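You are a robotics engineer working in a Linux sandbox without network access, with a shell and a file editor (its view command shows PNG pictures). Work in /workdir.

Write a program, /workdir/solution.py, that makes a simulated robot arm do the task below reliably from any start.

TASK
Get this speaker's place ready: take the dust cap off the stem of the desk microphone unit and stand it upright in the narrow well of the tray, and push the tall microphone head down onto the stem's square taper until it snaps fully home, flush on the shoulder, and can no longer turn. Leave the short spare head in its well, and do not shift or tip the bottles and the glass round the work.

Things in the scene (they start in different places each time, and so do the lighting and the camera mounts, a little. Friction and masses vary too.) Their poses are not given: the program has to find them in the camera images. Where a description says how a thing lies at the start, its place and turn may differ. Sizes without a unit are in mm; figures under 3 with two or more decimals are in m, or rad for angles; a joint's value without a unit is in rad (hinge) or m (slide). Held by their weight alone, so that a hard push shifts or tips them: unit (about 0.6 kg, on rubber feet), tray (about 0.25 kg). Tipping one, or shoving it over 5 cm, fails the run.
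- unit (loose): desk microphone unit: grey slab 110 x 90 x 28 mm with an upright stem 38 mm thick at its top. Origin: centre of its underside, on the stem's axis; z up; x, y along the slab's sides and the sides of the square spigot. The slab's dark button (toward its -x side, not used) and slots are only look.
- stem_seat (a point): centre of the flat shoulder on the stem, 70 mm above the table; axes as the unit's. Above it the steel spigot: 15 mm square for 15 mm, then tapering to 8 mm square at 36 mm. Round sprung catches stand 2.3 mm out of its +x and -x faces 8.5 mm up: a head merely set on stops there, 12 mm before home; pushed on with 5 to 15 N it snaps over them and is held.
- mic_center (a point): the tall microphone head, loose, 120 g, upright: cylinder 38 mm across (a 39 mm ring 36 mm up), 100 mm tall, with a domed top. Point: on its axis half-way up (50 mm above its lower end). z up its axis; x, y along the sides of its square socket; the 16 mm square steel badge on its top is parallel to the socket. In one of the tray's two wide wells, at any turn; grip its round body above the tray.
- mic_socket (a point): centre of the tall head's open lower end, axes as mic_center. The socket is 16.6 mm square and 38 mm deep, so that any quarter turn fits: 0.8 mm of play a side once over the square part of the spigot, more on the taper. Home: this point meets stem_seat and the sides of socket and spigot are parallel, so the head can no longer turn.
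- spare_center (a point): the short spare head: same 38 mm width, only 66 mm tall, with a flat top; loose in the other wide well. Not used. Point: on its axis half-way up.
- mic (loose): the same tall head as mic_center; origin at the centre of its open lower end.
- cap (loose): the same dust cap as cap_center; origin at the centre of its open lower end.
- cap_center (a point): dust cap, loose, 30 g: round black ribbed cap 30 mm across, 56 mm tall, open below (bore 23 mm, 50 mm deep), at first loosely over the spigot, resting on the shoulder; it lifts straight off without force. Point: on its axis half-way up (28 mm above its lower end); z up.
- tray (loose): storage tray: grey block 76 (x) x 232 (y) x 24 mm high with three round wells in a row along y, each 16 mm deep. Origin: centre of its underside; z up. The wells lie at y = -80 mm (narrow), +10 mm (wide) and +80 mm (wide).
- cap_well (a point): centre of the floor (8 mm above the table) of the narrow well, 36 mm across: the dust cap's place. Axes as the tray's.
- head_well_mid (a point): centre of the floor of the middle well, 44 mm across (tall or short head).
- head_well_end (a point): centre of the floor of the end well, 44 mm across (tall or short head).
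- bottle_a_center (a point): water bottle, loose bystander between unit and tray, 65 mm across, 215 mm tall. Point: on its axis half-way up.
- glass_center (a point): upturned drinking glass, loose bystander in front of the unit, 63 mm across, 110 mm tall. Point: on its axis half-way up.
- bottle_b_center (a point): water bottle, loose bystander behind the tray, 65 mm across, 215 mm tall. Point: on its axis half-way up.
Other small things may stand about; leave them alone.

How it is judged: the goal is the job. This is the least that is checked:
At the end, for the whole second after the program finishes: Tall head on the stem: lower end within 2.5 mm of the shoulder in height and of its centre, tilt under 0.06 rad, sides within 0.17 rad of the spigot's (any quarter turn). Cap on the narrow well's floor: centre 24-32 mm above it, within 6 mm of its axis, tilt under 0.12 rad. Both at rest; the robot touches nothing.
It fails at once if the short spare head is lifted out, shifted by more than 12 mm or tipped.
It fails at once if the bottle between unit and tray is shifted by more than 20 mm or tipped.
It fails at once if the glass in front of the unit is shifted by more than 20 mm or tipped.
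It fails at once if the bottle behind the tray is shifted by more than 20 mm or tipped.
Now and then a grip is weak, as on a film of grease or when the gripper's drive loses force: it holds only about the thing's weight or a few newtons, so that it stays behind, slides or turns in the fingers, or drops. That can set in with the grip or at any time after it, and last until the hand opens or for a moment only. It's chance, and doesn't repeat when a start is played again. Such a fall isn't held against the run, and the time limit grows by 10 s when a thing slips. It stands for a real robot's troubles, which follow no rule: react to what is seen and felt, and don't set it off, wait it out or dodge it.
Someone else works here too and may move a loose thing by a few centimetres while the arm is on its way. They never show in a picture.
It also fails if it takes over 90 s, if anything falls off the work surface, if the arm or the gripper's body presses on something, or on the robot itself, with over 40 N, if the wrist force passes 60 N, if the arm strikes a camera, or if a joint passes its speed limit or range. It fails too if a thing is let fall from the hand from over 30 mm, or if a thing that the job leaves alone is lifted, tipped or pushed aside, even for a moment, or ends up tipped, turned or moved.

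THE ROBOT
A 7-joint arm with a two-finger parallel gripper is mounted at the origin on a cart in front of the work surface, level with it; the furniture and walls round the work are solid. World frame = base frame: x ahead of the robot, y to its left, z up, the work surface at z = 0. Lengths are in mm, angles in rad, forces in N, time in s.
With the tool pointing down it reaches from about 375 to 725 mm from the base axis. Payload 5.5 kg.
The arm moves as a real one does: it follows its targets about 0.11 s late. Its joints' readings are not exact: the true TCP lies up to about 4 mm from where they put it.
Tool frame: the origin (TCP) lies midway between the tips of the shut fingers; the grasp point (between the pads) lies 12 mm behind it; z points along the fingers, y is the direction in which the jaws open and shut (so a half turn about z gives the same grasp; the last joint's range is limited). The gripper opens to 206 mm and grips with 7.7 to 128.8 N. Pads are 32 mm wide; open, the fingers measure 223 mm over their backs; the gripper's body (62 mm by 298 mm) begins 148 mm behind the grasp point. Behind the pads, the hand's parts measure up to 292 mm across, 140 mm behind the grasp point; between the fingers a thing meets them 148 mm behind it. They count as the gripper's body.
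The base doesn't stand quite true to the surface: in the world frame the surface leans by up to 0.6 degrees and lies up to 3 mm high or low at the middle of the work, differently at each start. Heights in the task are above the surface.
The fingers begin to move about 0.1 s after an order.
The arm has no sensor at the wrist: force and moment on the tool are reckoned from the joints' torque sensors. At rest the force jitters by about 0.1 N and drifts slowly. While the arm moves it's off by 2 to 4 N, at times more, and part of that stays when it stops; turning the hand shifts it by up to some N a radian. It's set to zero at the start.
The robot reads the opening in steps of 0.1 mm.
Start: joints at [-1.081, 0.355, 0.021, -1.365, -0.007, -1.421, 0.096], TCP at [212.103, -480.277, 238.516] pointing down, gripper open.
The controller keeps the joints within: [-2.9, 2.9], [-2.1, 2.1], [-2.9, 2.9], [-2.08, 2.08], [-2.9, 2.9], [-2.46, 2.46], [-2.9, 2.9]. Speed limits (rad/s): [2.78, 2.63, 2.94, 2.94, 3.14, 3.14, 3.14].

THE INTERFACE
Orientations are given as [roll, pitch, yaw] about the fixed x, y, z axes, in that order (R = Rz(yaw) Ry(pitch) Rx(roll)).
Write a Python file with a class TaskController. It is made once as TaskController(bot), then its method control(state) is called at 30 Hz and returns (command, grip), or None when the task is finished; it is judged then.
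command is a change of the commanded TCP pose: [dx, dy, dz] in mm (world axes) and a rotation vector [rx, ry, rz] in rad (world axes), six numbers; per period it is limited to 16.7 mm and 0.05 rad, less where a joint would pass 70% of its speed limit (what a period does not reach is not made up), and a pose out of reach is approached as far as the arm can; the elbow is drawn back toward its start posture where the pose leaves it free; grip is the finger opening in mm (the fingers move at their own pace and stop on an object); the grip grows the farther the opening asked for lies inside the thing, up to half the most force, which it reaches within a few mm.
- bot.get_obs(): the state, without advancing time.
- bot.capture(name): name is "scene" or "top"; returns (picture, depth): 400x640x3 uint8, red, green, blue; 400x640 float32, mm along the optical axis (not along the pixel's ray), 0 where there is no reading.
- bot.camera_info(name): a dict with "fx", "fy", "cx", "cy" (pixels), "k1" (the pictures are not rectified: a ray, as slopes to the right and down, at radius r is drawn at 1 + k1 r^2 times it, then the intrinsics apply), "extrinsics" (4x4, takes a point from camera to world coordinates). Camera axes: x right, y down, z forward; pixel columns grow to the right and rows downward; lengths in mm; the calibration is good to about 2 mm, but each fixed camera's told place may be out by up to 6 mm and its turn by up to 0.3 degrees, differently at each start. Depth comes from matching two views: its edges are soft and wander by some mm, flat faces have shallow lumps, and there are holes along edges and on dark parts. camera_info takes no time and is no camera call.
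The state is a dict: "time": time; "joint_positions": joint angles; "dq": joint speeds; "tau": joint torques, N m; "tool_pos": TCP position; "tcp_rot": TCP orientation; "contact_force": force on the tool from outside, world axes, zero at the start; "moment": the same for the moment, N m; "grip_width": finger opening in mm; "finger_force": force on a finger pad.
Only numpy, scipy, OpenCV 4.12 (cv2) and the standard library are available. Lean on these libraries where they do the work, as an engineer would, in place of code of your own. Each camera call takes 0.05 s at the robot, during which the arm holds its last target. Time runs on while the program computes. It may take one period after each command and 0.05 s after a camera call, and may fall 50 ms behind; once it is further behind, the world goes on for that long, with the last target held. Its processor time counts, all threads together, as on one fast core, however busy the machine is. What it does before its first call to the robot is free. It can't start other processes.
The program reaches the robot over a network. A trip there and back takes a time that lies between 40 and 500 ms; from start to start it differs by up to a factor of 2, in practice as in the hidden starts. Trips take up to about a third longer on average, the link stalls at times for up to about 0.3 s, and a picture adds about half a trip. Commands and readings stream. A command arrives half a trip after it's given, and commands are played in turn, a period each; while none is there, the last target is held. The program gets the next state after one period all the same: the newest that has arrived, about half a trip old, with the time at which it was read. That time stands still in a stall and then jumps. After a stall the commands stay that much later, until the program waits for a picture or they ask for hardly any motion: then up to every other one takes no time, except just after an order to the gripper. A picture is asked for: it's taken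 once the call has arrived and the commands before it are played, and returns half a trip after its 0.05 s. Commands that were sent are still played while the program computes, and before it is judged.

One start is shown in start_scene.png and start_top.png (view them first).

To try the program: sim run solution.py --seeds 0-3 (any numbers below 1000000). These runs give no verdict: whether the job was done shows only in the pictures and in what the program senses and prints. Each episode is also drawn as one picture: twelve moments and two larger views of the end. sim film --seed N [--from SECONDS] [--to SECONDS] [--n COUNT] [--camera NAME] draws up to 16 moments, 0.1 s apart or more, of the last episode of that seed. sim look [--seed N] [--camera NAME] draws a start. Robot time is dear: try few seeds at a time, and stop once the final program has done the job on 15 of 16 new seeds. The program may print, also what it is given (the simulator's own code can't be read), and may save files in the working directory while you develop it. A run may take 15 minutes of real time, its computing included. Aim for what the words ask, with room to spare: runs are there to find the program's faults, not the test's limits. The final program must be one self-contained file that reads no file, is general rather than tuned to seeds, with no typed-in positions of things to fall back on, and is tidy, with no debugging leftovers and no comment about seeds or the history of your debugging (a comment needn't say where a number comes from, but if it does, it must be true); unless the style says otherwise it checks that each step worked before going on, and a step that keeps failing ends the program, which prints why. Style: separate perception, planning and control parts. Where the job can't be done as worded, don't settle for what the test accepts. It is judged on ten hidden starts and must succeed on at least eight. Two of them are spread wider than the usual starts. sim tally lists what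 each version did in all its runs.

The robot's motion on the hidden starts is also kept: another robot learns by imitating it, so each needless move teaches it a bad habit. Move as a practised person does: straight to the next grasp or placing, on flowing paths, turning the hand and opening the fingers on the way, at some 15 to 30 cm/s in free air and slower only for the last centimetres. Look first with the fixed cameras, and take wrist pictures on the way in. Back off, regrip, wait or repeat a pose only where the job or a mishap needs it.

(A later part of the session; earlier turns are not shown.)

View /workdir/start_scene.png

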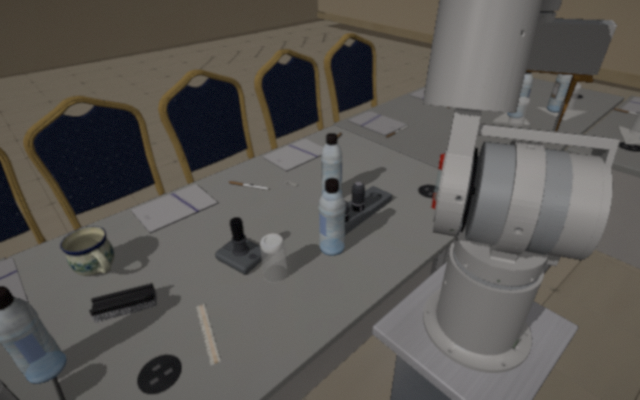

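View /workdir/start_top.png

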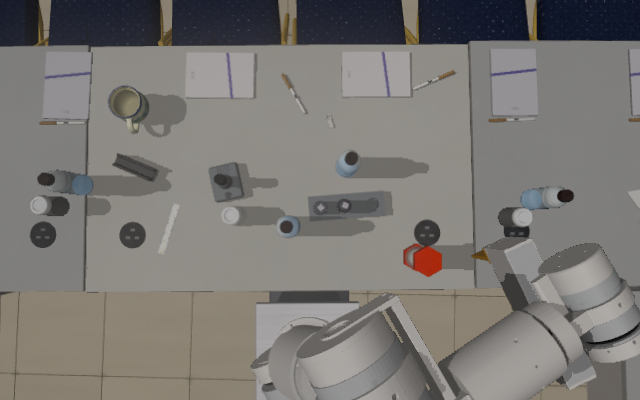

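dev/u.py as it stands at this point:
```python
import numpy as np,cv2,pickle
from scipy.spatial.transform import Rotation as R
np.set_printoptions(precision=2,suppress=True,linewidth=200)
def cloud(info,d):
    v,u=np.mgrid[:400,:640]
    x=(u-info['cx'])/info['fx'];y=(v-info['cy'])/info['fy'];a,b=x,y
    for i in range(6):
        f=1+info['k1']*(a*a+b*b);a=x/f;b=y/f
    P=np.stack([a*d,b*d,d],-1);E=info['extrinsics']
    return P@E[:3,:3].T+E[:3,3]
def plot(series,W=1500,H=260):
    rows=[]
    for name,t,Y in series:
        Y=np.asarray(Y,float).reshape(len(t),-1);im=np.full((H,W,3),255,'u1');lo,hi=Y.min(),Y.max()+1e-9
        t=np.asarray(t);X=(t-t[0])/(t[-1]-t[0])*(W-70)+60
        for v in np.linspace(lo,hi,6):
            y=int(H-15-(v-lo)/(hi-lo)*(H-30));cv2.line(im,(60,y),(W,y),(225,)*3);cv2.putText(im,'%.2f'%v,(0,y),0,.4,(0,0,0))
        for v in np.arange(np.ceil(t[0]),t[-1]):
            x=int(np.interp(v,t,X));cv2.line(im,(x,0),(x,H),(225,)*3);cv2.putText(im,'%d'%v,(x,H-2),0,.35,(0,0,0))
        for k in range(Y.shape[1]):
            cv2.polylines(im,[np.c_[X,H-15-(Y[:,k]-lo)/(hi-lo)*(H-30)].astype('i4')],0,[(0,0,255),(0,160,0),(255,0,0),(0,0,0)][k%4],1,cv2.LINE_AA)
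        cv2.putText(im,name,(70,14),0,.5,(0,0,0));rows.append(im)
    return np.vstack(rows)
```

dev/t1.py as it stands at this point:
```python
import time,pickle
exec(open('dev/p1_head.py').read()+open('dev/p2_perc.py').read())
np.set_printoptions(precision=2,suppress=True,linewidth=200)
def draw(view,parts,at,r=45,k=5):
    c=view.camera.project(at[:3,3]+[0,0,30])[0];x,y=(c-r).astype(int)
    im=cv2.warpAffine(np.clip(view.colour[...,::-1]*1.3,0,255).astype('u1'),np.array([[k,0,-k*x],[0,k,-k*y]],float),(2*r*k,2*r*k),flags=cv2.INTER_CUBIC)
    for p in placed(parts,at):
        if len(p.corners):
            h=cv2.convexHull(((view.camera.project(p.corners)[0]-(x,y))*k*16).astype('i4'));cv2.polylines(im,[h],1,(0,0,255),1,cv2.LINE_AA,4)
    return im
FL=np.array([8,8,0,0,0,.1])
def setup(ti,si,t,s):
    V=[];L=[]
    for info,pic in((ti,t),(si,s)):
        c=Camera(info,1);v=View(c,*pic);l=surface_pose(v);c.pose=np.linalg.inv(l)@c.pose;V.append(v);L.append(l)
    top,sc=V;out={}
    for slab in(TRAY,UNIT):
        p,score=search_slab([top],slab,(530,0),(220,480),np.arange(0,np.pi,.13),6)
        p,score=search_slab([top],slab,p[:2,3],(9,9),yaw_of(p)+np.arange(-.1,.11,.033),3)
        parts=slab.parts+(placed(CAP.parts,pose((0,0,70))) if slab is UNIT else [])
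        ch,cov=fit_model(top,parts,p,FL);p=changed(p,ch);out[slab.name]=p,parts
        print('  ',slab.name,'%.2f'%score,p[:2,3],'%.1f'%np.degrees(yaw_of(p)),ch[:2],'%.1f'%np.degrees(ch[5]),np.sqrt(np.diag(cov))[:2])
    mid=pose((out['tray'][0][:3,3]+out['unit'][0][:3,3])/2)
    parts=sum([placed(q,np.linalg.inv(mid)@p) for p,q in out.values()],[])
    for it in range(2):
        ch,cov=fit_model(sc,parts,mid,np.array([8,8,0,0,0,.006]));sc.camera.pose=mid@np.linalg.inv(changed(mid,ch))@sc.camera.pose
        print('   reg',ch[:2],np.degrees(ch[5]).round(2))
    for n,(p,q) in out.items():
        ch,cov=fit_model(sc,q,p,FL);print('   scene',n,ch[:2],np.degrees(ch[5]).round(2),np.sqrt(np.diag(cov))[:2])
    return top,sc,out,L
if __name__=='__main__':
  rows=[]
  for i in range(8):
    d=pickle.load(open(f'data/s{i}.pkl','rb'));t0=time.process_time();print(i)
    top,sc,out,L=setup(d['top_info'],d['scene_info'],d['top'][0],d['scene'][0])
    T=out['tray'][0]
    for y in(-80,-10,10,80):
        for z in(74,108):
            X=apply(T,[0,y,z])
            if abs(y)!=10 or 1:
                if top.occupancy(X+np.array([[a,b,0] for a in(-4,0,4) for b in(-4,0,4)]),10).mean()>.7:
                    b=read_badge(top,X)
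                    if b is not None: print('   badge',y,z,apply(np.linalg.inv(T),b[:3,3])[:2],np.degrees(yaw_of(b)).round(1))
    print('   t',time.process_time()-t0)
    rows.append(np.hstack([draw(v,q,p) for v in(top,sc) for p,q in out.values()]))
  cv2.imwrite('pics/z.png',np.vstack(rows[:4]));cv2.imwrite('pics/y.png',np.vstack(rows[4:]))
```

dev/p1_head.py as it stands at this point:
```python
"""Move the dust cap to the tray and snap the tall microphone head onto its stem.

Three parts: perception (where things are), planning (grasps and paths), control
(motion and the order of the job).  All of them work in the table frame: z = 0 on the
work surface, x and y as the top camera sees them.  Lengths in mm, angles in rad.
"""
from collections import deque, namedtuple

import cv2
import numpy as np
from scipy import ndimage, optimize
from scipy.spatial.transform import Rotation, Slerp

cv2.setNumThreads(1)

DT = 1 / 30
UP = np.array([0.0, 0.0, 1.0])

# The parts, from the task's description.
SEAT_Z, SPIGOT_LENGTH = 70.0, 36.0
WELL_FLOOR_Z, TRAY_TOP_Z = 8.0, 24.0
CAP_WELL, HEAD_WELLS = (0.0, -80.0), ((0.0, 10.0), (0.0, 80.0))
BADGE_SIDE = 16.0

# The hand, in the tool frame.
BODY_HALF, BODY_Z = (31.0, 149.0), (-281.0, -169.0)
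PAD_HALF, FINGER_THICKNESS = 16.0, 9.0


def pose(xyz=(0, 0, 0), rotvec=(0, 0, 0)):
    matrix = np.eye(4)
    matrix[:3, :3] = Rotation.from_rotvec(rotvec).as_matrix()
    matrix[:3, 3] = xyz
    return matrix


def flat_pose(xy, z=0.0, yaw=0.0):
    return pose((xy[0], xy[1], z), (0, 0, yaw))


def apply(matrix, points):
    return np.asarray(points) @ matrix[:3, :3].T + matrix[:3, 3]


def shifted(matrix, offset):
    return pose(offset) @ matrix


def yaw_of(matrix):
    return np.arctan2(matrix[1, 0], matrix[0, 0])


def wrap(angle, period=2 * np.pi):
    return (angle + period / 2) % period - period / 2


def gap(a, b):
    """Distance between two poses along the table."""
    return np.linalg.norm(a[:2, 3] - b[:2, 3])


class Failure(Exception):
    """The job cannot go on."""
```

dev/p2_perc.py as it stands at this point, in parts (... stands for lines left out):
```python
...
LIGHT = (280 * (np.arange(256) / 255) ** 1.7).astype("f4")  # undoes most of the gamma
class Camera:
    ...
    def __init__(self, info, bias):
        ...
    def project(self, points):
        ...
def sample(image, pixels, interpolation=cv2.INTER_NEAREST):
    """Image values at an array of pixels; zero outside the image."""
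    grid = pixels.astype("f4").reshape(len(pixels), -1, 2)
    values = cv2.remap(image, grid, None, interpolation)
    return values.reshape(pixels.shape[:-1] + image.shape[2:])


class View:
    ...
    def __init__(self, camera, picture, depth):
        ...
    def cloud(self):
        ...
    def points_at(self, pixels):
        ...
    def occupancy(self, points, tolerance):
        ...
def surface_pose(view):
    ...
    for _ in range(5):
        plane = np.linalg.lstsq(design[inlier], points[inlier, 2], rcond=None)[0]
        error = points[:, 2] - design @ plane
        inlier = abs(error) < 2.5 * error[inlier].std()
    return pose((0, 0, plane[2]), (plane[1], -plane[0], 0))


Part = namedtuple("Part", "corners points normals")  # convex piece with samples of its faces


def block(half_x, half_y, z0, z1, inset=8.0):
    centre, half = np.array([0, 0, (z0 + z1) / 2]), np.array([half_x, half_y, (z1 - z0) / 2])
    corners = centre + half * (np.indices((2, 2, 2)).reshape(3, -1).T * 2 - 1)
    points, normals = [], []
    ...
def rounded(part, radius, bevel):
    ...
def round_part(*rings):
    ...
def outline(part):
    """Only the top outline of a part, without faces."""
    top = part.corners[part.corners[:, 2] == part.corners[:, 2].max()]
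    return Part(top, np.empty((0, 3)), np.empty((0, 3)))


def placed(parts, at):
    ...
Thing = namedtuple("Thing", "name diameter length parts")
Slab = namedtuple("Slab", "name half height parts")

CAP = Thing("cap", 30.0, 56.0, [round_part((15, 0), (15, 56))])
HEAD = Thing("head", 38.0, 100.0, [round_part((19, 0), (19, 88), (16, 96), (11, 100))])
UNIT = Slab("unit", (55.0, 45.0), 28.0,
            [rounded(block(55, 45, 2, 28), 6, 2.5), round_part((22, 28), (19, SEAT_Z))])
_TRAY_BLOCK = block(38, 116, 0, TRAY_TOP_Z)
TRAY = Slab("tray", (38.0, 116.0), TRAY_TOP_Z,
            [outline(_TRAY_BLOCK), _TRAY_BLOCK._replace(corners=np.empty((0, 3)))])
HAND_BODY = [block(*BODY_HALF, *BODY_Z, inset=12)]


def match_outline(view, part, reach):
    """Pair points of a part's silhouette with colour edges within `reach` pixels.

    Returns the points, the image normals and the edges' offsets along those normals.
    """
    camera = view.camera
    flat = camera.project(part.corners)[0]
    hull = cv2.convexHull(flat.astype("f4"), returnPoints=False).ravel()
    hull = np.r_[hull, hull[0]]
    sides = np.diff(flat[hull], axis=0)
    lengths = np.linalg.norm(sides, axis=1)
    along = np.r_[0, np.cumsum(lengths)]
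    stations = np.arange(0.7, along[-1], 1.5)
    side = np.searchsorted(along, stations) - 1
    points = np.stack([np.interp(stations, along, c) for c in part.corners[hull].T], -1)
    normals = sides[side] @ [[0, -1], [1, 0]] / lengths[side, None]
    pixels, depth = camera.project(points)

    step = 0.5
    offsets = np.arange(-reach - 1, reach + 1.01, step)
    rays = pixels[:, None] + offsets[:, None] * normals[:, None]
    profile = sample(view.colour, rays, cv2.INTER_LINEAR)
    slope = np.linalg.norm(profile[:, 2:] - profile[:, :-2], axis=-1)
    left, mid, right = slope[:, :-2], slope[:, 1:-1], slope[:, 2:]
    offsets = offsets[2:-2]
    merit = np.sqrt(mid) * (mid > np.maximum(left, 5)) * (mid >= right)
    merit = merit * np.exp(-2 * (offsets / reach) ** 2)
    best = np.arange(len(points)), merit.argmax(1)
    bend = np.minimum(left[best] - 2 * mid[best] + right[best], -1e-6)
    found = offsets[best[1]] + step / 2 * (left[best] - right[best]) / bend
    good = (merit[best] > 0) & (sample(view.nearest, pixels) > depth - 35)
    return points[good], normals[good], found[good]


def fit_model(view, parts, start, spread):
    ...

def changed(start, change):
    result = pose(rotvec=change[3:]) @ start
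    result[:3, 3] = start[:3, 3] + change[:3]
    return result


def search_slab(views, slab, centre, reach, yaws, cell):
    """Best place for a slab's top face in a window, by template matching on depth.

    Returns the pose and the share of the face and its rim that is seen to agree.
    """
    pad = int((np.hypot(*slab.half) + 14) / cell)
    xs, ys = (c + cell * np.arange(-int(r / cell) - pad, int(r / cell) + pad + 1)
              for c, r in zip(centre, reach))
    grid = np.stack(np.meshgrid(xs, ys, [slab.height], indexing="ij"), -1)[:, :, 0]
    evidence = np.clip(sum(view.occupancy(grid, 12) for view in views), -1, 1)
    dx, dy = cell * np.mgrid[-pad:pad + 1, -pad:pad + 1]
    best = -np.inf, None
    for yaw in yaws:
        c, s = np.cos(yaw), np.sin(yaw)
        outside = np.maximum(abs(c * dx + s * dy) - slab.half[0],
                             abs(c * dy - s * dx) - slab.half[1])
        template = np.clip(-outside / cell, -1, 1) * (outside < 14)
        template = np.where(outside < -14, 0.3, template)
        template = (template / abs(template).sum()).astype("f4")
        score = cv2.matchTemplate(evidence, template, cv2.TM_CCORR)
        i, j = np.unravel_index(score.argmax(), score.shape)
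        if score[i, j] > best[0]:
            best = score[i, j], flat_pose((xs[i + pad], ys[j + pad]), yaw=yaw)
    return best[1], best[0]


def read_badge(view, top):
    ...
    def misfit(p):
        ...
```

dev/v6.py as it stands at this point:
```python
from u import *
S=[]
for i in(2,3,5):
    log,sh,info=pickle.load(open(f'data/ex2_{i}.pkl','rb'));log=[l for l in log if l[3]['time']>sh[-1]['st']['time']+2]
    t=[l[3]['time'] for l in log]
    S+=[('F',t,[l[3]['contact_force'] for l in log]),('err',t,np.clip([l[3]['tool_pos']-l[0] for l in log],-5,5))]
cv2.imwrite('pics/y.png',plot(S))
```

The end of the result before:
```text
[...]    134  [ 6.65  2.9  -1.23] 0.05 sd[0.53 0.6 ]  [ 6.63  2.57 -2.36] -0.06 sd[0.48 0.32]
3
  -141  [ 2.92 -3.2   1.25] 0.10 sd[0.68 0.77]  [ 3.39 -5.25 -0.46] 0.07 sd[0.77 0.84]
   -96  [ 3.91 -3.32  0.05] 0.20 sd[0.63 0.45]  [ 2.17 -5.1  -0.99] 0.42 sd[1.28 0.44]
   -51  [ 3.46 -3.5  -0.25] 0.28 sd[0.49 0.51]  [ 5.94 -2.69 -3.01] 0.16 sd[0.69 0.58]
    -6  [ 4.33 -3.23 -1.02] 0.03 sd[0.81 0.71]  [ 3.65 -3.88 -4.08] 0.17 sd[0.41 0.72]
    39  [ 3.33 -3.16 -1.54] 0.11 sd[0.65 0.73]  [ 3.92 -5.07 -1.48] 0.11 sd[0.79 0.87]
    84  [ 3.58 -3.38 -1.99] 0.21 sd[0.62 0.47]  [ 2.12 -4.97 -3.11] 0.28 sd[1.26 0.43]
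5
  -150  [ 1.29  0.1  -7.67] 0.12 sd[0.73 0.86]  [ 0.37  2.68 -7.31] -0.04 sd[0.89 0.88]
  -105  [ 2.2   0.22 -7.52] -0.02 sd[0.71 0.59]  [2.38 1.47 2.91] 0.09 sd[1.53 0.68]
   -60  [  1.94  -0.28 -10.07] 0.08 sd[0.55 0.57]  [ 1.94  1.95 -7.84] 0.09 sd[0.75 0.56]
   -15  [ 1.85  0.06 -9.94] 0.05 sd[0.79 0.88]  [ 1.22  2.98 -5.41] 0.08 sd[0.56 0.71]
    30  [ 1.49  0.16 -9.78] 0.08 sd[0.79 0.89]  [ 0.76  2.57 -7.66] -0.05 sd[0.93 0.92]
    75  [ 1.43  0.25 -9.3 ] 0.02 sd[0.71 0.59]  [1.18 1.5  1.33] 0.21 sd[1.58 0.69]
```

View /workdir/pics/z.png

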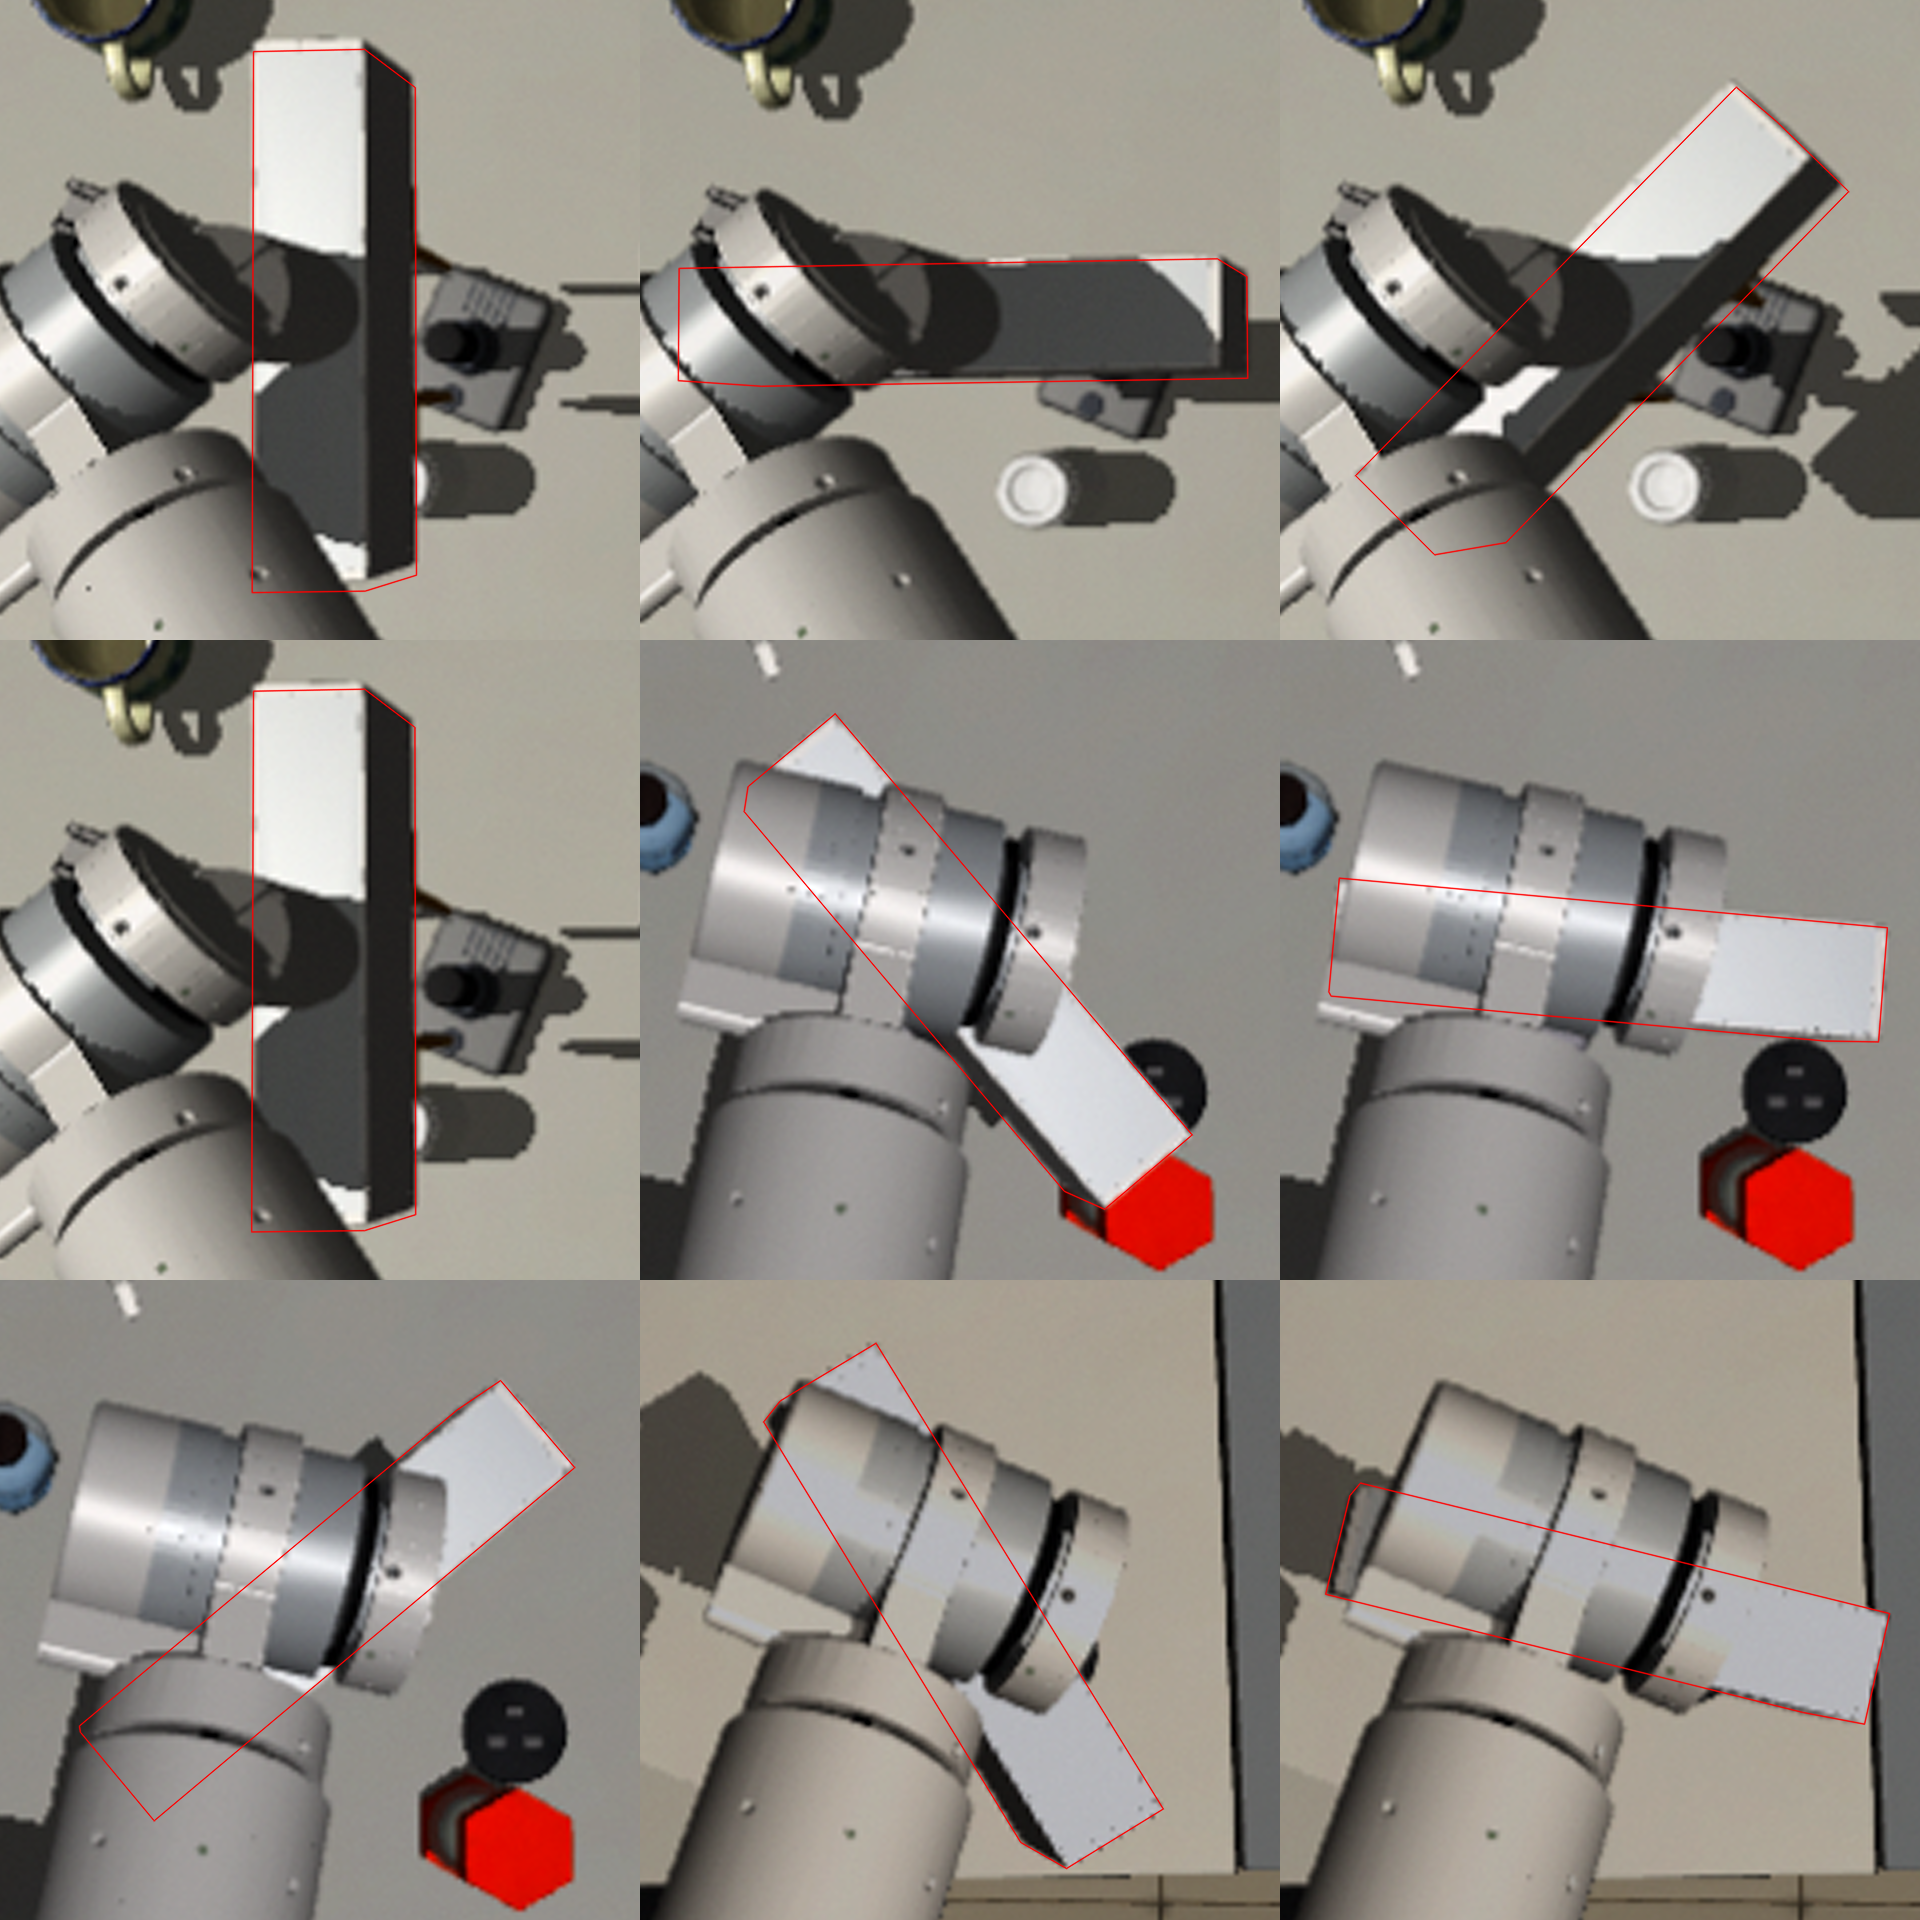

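```bash
cd /workdir; sed -i 's/(-281.0, -169.0)/(-277.0, -165.0)/' dev/p1_head.py; cat > dev/t4.py <<'E'
src=open('dev/t1.py').read().split("if __name__")[0];exec(src)
import io,contextlib
def fingers(w):
    return [placed([block(16,4,-140,0)],pose((0,s*(w/2+4),0)))[0] for s in(1,-1)]
rows=[]
for f,ks in(('ex1',(3,4,6,7)),('ex2_2',(1,2,3,4))):
    log,sh,info=pickle.load(open(f'data/{f}.pkl','rb'))
    with contextlib.redirect_stdout(io.StringIO()): top,sc,out,L=setup(info['top'],info['scene'],sh[0]['top'],sh[0]['scene'])
    for k in ks:
        st=sh[k]['st'];H=np.linalg.inv(L[0])@pose(st['tool_pos'],Rotation.from_euler('xyz',st['tcp_rot']).as_rotvec());v=View(sc.camera,*sh[k]['scene'])
        for j in(0,1):H=changed(H,fit_model(v,HAND_BODY,H,np.array([8,8,5,0,0,.005]))[0])
        v.colour=sh[k]['scene'][0]*1.4
        rows.append(draw(v,placed(fingers(st['grip_width']),pose((0,0,40))),H@pose((0,0,-40)),r=48,k=7))
cv2.imwrite('pics/z.png',np.vstack([np.hstack(rows[j:j+3]) for j in(0,3,5)]))
E
python3 dev/t4.py
```

View /workdir/pics/z.png

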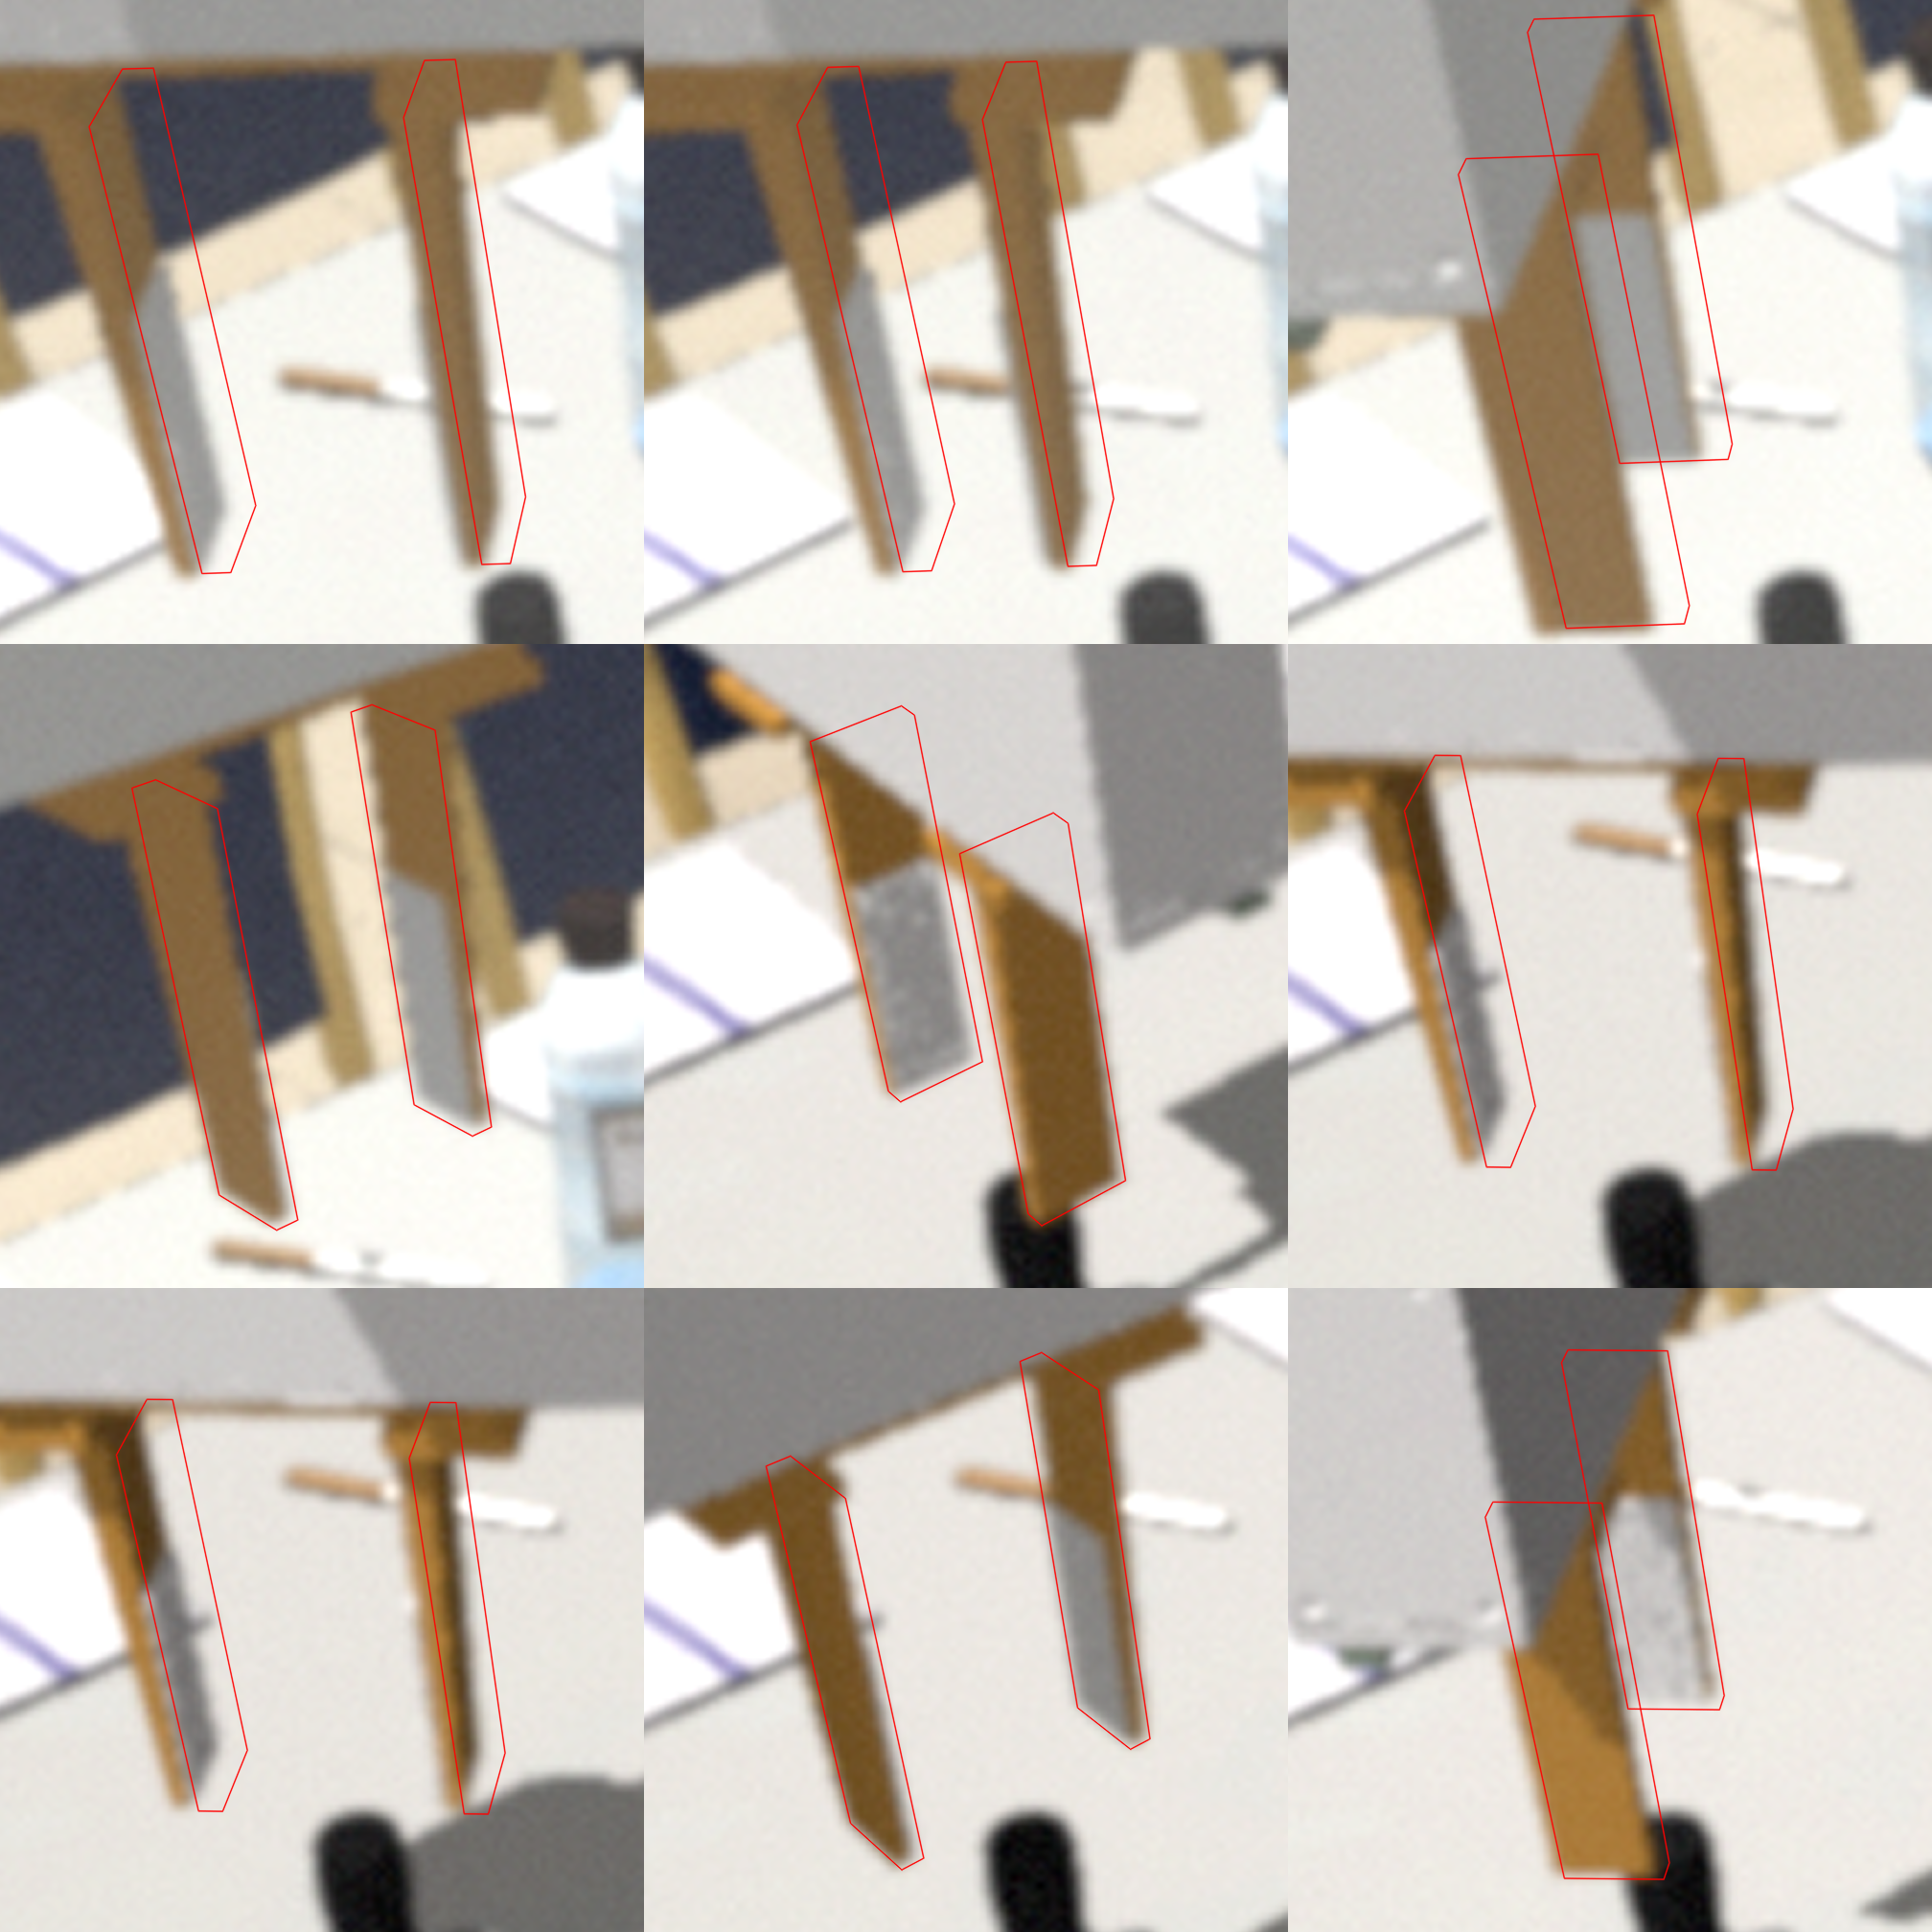

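```bash
cd /workdir; python3 - <<'E'
s=open('dev/p2_perc.py').read()
a=s.index('def match_outline');b=s.index('def search_slab')
s=s[:a]+'''def fingers(opening):
    """The outer two thirds of both fingers, which taper to their tips."""
    corners = np.array([(x, opening / 2 + y, z) for x in (-15.5, 15.5)
                        for y, z in ((0, 0), (5.5, 0), (0, -105), (10, -105))])
    return [Part(corners * (1, side, 1), NOTHING, NOTHING) for side in (1, -1)]


EDGE_STEP = 0.5  # pixels


def edge_profiles(view, parts, reach):
    """Colour gradients across the visible silhouettes of parts, out to `reach` pixels.

    Returns the silhouette points, the pixels by which each crosses its edge per mm of
    motion, the offsets along the profiles, the gradients there, and the perceived contrast.
    """
    camera, points, normals = view.camera, [], []
    for corners in (part.corners for part in parts if len(part.corners)):
        flat = camera.project(corners)[0]
        hull = cv2.convexHull(flat.astype("f4"), returnPoints=False).ravel()
        hull = np.r_[hull, hull[0]]
        sides = np.diff(flat[hull], axis=0)
        lengths = np.linalg.norm(sides, axis=1)
        along = np.r_[0, np.cumsum(lengths)]
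        stations = np.arange(0.7, along[-1], 1.5)
        side = np.searchsorted(along, stations) - 1
        points.append(np.stack([np.interp(stations, along, c) for c in corners[hull].T], -1))
        normals.append(sides[side] @ [[0, -1], [1, 0]] / lengths[side, None])
    points, normals = np.vstack(points), np.vstack(normals)
    pixels, depth = camera.project(points)
    moved = camera.project(points[:, None] + np.eye(3))[0] - pixels[:, None]
    rates = np.einsum("nij,nj->ni", moved, normals)

    offsets = EDGE_STEP * np.arange(-int(reach / EDGE_STEP) - 2, int(reach / EDGE_STEP) + 3)
    profile = sample(view.colour, pixels[:, None] + offsets[:, None] * normals[:, None],
                     cv2.INTER_LINEAR)
    slope = np.linalg.norm(profile[:, 2:] - profile[:, :-2], axis=-1)
    visible = sample(view.nearest, pixels) > depth - 35
    contrast = visible[:, None] * slope * (100 / (profile[:, 1:-1].mean(-1) + 3)) ** 0.4
    return points, rates, offsets[1:-1], slope, contrast


def edge_errors(view, parts, reach):
    """Silhouette points, their rates, pixel distances to the best edges, and validity."""
    points, rates, offsets, slope, contrast = edge_profiles(view, parts, reach)
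    left, mid, right = slope[:, :-2], slope[:, 1:-1], slope[:, 2:]
    offsets, contrast = offsets[1:-1], contrast[:, 1:-1]
    peak = (mid > left) & (mid >= right) & (contrast > 6)
    merit = peak * np.sqrt(contrast) * np.exp(-2 * (offsets / reach) ** 2)
    best = np.arange(len(points)), merit.argmax(1)
    bend = np.minimum(left[best] - 2 * mid[best] + right[best], -1e-6)
    errors = offsets[best[1]] + EDGE_STEP / 2 * (left[best] - right[best]) / bend
    return points, rates, errors, merit[best] > 0


def face_errors(view, parts, reach):
    """Face points, their normals, distances in mm to the depth readings, and validity."""
    points = np.vstack([part.points for part in parts])
    normals = np.vstack([part.normals for part in parts])
    sight = view.camera.pose[:3, 3] - points
    facing = (sight * normals).sum(1) > 0.35 * np.linalg.norm(sight, axis=1)
    points, normals = points[facing], normals[facing]
    seen, valid = view.points_at(view.camera.project(points)[0])
    valid &= np.linalg.norm(seen - points, axis=1) < reach
    return points, normals, ((seen - points) * normals).sum(1), valid


def best_shift(view, parts, spread):
    """The shift of the parts, on a coarse grid, that the view supports best."""
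    counts = np.minimum(spread, 8).astype(int)
    shifts = 2.0 * np.mgrid[tuple(slice(-n, n + 1) for n in counts)].reshape(3, -1).T
    _, rates, offsets, _, contrast = edge_profiles(view, parts, 12)
    used = np.flatnonzero(contrast.any(1))
    used = used[::len(used) // 150 + 1]
    index = np.rint((shifts @ rates[used].T - offsets[0]) / EDGE_STEP).astype(int)
    support = contrast / (contrast + 30)
    score = support[used, np.clip(index, 0, len(offsets) - 1)].sum(1)
    _, normals, errors, valid = face_errors(view, parts, 30)
    used = np.flatnonzero(valid)
    used = used[::len(used) // 80 + 1]
    score += 0.4 / (1 + ((shifts @ normals[used].T - errors[used]) / 4) ** 2) @ np.ones(len(used))
    return shifts[np.argmax(score - ((shifts / (spread + 1e-3)) ** 2).sum(1) / 2)]


def doubt(xy=0.0, z=0.0, tilt=0.0, yaw=0.0):
    """Covariance of a pose: three shifts and three turns about its origin, in table axes."""
    return np.diag(np.maximum([xy, xy, z, tilt, tilt, yaw], 1e-4) ** 2)


def changed(start, change):
    result = pose(rotvec=change[3:]) @ start
    result[:3, 3] = start[:3, 3] + change[:3]
    return result


def fit_model(view, parts, start, covariance):
    """Kalman update of a model's pose from a view's colour edges and depth.

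    Returns the change of the pose and its new covariance.
    """
    total = covariance + view.camera.bias
    prior, spread = np.linalg.inv(total), np.sqrt(np.diag(total)[:3])
    change = np.r_[best_shift(view, placed(parts, start), spread), 0, 0, 0]
    for reach in (3, 2, 2, 1.5, 1.5):
        at = changed(start, change)
        model = placed(parts, at)
        information, pull = prior.copy(), -prior @ change
        for (points, rates, errors, valid), scale, noise in (
                (edge_errors(view, model, reach), 0.4 * reach, 1.2),
                (face_errors(view, model, 6 * reach), 3 * reach, 7.0)):
            weights = valid / (noise * (1 + (errors / scale) ** 2)) ** 2
            jacobian = np.c_[rates, np.cross(points - at[:3, 3], rates)]
            information += jacobian.T * weights @ jacobian
            pull += jacobian.T @ (weights * errors)
        change = change + np.linalg.solve(information, pull)
    gain = covariance @ prior
    return gain @ change, covariance - gain @ (total - np.linalg.inv(information)) @ gain.T


'''+s[b:]
s=s.replace('np.empty((0, 3))','NOTHING').replace('Part = namedtuple','NOTHING = np.empty((0, 3))\nPart = namedtuple')
s=s.replace('''    grid = pixels.astype("f4")''','''    if not pixels.size:
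        return np.zeros(pixels.shape[:-1] + image.shape[2:], "f4")
    grid = pixels.astype("f4")''')
s=s.replace('''[outline(_TRAY_BLOCK), _TRAY_BLOCK._replace(corners=NOTHING)])''','''[outline(_TRAY_BLOCK), _TRAY_BLOCK._replace(corners=NOTHING)]
            + placed([outline(round_part((18, 0), (18, TRAY_TOP_Z)))], flat_pose(CAP_WELL)))''')
open('dev/p2_perc.py','w').write(s)
E
cat > dev/t5.py <<'E'
exec(open('dev/t1.py').read().split("FL=")[0])
def setup(ti,si,t,s,v=False):
    V=[];L=[]
    for info,pic in((ti,t),(si,s)):
        c=Camera(info,doubt(.4));w=View(c,*pic);l=surface_pose(w);c.pose=np.linalg.inv(l)@c.pose;V.append(w);L.append(l)
    top,sc=V;out={}
    for slab in(TRAY,UNIT):
        p,score=search_slab([top],slab,(530,0),(220,480),np.arange(0,np.pi,.13),6)
        p,score=search_slab([top],slab,p[:2,3],(9,9),yaw_of(p)+np.arange(-.1,.11,.033),3)
        if slab is TRAY and np.cos(yaw_of(p))<0:p=p@flat_pose((0,0),0,np.pi)
        parts=slab.parts+(placed(CAP.parts,pose((0,0,70))) if slab is UNIT else [])
        ch,cov=fit_model(top,parts,p,doubt(4,yaw=.05));p=changed(p,ch);out[slab.name]=p,parts
    mid=pose((out['tray'][0][:3,3]+out['unit'][0][:3,3])/2)
    parts=sum([placed(q,np.linalg.inv(mid)@p) for p,q in out.values()],[])
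    ch,cov=fit_model(sc,parts,mid,doubt(8,yaw=.006));sc.camera.pose=mid@np.linalg.inv(changed(mid,ch))@sc.camera.pose
    if v:
      o=f'reg {ch[:2]}'
      for n,(p,q) in out.items():
        ch,cov=fit_model(sc,q,p,doubt(4,yaw=.05));o+=f' {n} {ch[:2]}'
      T=out['tray'][0]
      for y in(10,80):
        for z in(74,108):
            X=apply(T,[0,y,z])
            if top.occupancy(X+np.array([[a,b,0] for a in(-4,0,4) for b in(-4,0,4)]),10).mean()>.7:o+=f' b{apply(np.linalg.inv(T),read_badge(top,X)[:3,3])[:2]-(0,y)}'
      print(o)
    sc.camera.bias=doubt(1,1,.001,.002)
    return top,sc,out,L
if __name__=='__main__':
  for i in range(8):
    d=pickle.load(open(f'data/s{i}.pkl','rb'));setup(d['top_info'],d['scene_info'],d['top'][0],d['scene'][0],1)
  truth={2:([[-.87,-.49],[-.49,.87]],[-9.4,-.8],3.2),3:([[-.94,.35],[.35,.94]],[-5.5,-4.1],3.5),5:([[-.87,.5],[.5,.87]],[-2,2.3],-6)}
  for i in(2,3,5):
    log,sh,info=pickle.load(open(f'data/ex2_{i}.pkl','rb'));top,sc,out,L=setup(info['top'],info['scene'],sh[0]['top'],sh[0]['scene'])
    e=np.r_[np.linalg.solve(*truth[i][:2]),truth[i][2]];print(i,e)
    for s in sh[1:]:
        st=s['st'];H=np.linalg.inv(L[0])@pose(st['tool_pos'],Rotation.from_euler('xyz',st['tcp_rot']).as_rotvec());t0=time.process_time()
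        c1,C=fit_model(View(top.camera,*s['top']),HAND_BODY,H,doubt(7,6,.004,.004));v=View(sc.camera,*s['scene'])
        c2,C=fit_model(v,HAND_BODY+fingers(80),changed(H,c1),C);t0=time.process_time()-t0
        _,_,er,ok=edge_errors(v,placed(fingers(80),changed(H,c1+c2)),2)
        print('  %5.0f'%np.degrees(yaw_of(H)),c1[:3]-e,(c1+c2)[:3]-e,1e3*(c1+c2)[3:],np.sqrt(np.diag(C))[:3],ok.sum(),np.median(er[ok]).round(2),round(t0,3))
E
OPENBLAS_NUM_THREADS=1 python3 dev/t5.py
```

```text
reg [-10.86  -1.7 ] tray [-0.64  1.26] unit [ 0.14 -0.42] b[-0.25  0.23] b[-0.17  0.79]
reg [ 6.36 -4.22] tray [0.04 0.46] unit [ 1.19 -1.93] b[-0.11  2.42] b[-0.85  1.76]
reg [-8.    4.36] tray [0.13 1.32] unit [-0.08 -0.01] b[ 0.44 -0.3 ] b[-0.38 -0.02]
reg [-0.88  8.94] tray [-0.51 -0.8 ] unit [ 0.95 -0.21] b[-1.99 -1.1 ] b[-0.85 -0.88]
reg [ 6.91 -1.83] tray [-0.24 -2.19] unit [-0.46  0.37] b[ 0.46 -0.55] b[-0.71 -0.55]
reg [ 5.65 -0.64] tray [-0.24 -0.55] unit [0.17 0.32] b[ 1.68 -1.43] b[ 0.47 -1.51]
reg [4.23 4.71] tray [ 0.04 -1.33] unit [-0.14  0.42] b[ 0.16 -2.2 ] b[-0.72 -2.45]
reg [-4.39 -1.27] tray [-0.16  0.94] unit [ 0.95 -2.79] b[0.12 1.02] b[0.86 0.84]
2 [8.6  3.92 3.2 ]
    -91 [-2.65  0.18  0.95] [-1.77 -0.27  0.69] [ 0.97 -2.13 -1.95] [0.8  0.68 0.61] 119 0.12 0.051
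    -46 [-2.01 -0.98 -0.59] [-2.05 -1.5  -0.8 ] [-1.66  0.5   0.57] [0.89 0.85 0.6 ] 132 -0.51 0.051
     -1 [-2.33  0.15 -0.56] [-1.92 -0.28 -1.05] [ 0.19 -1.27  2.44] [0.91 0.78 0.71] 128 -0.02 0.042
     44 [-2.37  0.31 -0.46] [-1.11  0.18 -1.21] [ 1.33 -4.4   2.39] [0.94 0.85 0.69] 96 0.26 0.051
     89 [-2.54  0.32 -0.87] [-2.05 -0.4  -0.85] [ 0.06 -0.4  -1.94] [0.8  0.67 0.61] 122 0.12 0.04
    134 [-1.96 -0.93 -0.5 ] [-1.87 -1.1  -0.78] [-0.24 -0.35  0.25] [0.88 0.86 0.6 ] 131 -0.55 0.049
3 [ 3.71 -5.74  3.5 ]
   -141 [-0.76  2.58  1.29] [-0.74  1.79  0.63] [-0.62  0.6   1.73] [0.93 0.99 0.97] 55 0.05 0.032
    -96 [0.17 2.52 0.33] [-0.09  1.84 -0.03] [-0.55  0.58  3.35] [0.85 1.02 0.77] 109 0.06 0.035
    -51 [-0.27  2.08  0.02] [-0.31  1.53 -0.88] [-1.8   1.26  2.57] [0.9  0.97 0.74] 107 0.2 0.035
     -6 [ 0.58  2.54 -0.63] [ 0.5   1.75 -1.82] [-1.53  0.15  0.72] [1.   0.93 0.77] 113 0.08 0.034
     39 [-0.32  2.76 -1.14] [-0.66  2.21 -1.18] [-0.11  1.52  2.07] [0.92 0.98 0.96] 56 0.06 0.031
     84 [-0.29  2.52 -1.3 ] [-0.59  1.66 -1.79] [-1.3   0.54  3.31] [0.85 1.02 0.77] 110 0.21 0.034
5 [ 2.87  0.99 -6.  ]
   -150 [-1.69 -0.7   2.56] [-1.44 -0.28  2.43] [ 0.99 -0.98  1.43] [0.94 1.04 1.  ] 54 0.31 0.033
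   -105 [-0.78 -0.7   2.66] [-1.01 -0.81  2.26] [-0.46  0.87  0.82] [0.91 1.08 0.9 ] 110 0.01 0.037
    -60 [-0.78 -1.24  0.15] [-0.81 -0.96  0.12] [-0.02 -0.33  1.39] [0.89 1.01 0.78] 99 0.22 0.035
    -15 [-1.11 -0.76  0.33] [-1.59 -0.37 -0.21] [0.41 1.07 0.68] [0.99 1.01 0.82] 107 0.23 0.033
     30 [-1.58 -0.66  0.6 ] [-1.4  -0.15  0.79] [ 1.13 -0.38  1.06] [0.94 1.03 0.99] 55 0.3 0.031
     75 [-1.54 -0.67  0.94] [-1.92 -0.78  0.62] [-0.33  1.39  1.97] [0.9  1.08 0.89] 111 0.06 0.033
```

```bash
cd /workdir; cat > dev/k.py <<'E'
from u import *
from scipy.optimize import least_squares
L=[]
for f in('ex1','ex2_2','ex2_3','ex2_5'):
    log=pickle.load(open(f'data/{f}.pkl','rb'))[0];L+=[l[3] for l in log[::25]]
    if f!='ex1':
        a,b=log[-90][3],log[-25][3];print(b['contact_force']-a['contact_force'],b['moment']-a['moment'])
Q=np.array([l['joint_positions'] for l in L]);P=np.array([l['tool_pos'] for l in L]);RR=R.from_euler('xyz',[l['tcp_rot'] for l in L])
import itertools
def fk(Q,sg,p):
    r=R.identity(len(Q));x=np.zeros((len(Q),3))
    off=[[0,0,p[0]],[0,0,0],[0,p[4],p[1]],[p[5],0,0],[p[6],0,p[2]],[0,0,0],[0,0,p[3]]]
    for j in range(7):
        x=x+r.apply(off[j]);ax=np.eye(3)[2 if j%2==0 else 1];r=r*R.from_rotvec(Q[:,j:j+1]*sg[j]*ax)
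    return x,r
best=sorted(((np.std((fk(Q,sg,np.zeros(7))[1].inv()*RR).as_matrix(),0).sum(),sg) for sg in itertools.product((1,-1),repeat=7)))[:2];print(best)
sg=best[0][1];print((fk(Q,sg,np.zeros(7))[1].inv()*RR).mean().as_matrix())
s=least_squares(lambda p:(fk(Q,sg,p)[0]-P).ravel(),[400,400,400,500,0,0,0]);print(s.x,s.fun.std())
E
python3 dev/k.py
```

```text
[-5.52 -0.19 36.09] [-0.47  1.81 -0.01]
[-6.85 -0.68 42.25] [ 0.09  2.23 -0.  ]
[-5.33  7.23 41.98] [ 2.29  1.78 -0.05]
[(np.float64(1.3779795298008348e-15), (1, 1, 1, -1, 1, -1, 1)), (np.float64(0.022856754003046632), (1, -1, 1, 1, 1, 1, 1))]
[[-1. -0.  0.]
 [ 0. -1. -0.]
 [ 0. -0.  1.]]
[ 87.94 439.75 372.77 162.59 -45.68  15.17  39.61] 8.936743400876333
```

```bash
cd /workdir; cat > dev/k2.py <<'E'
exec(open('dev/k.py').read().split('import itertools')[0])
sg=(1,1,1,-1,1,-1,1)
def frames(Q):
    r=R.identity(len(Q));A=[]
    for j in range(7):
        A.append(r.as_matrix());r=r*R.from_rotvec(Q[:,j:j+1]*sg[j]*np.eye(3)[2 if j%2==0 else 1])
    return A+[r.as_matrix()]
A=np.concatenate(frames(Q),2).reshape(-1,24);x=np.linalg.lstsq(A,P.ravel(),rcond=1e-9)[0];print(x.reshape(8,3),(A@x-P.ravel()).std())
print((R.from_matrix(frames(Q)[-1]).inv()*RR).mean().as_matrix())
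E
python3 dev/k2.py
```

```text
[-5.52 -0.19 36.09] [-0.47  1.81 -0.01]
[-6.85 -0.68 42.25] [ 0.09  2.23 -0.  ]
[-5.33  7.23 41.98] [ 2.29  1.78 -0.05]
[[ -0.     0.   166.49]
 [  0.    49.9  166.49]
 [ -0.    49.9  229.14]
 [  0.   -41.34 229.14]
 [  0.   -41.34 182.73]
 [ -0.   -31.9  182.72]
 [  0.   -31.9  234.62]
 [  0.     0.   234.62]] 5.089225723668029e-13
[[-1. -0.  0.]
 [ 0. -1.  0.]
 [ 0.  0.  1.]]
```

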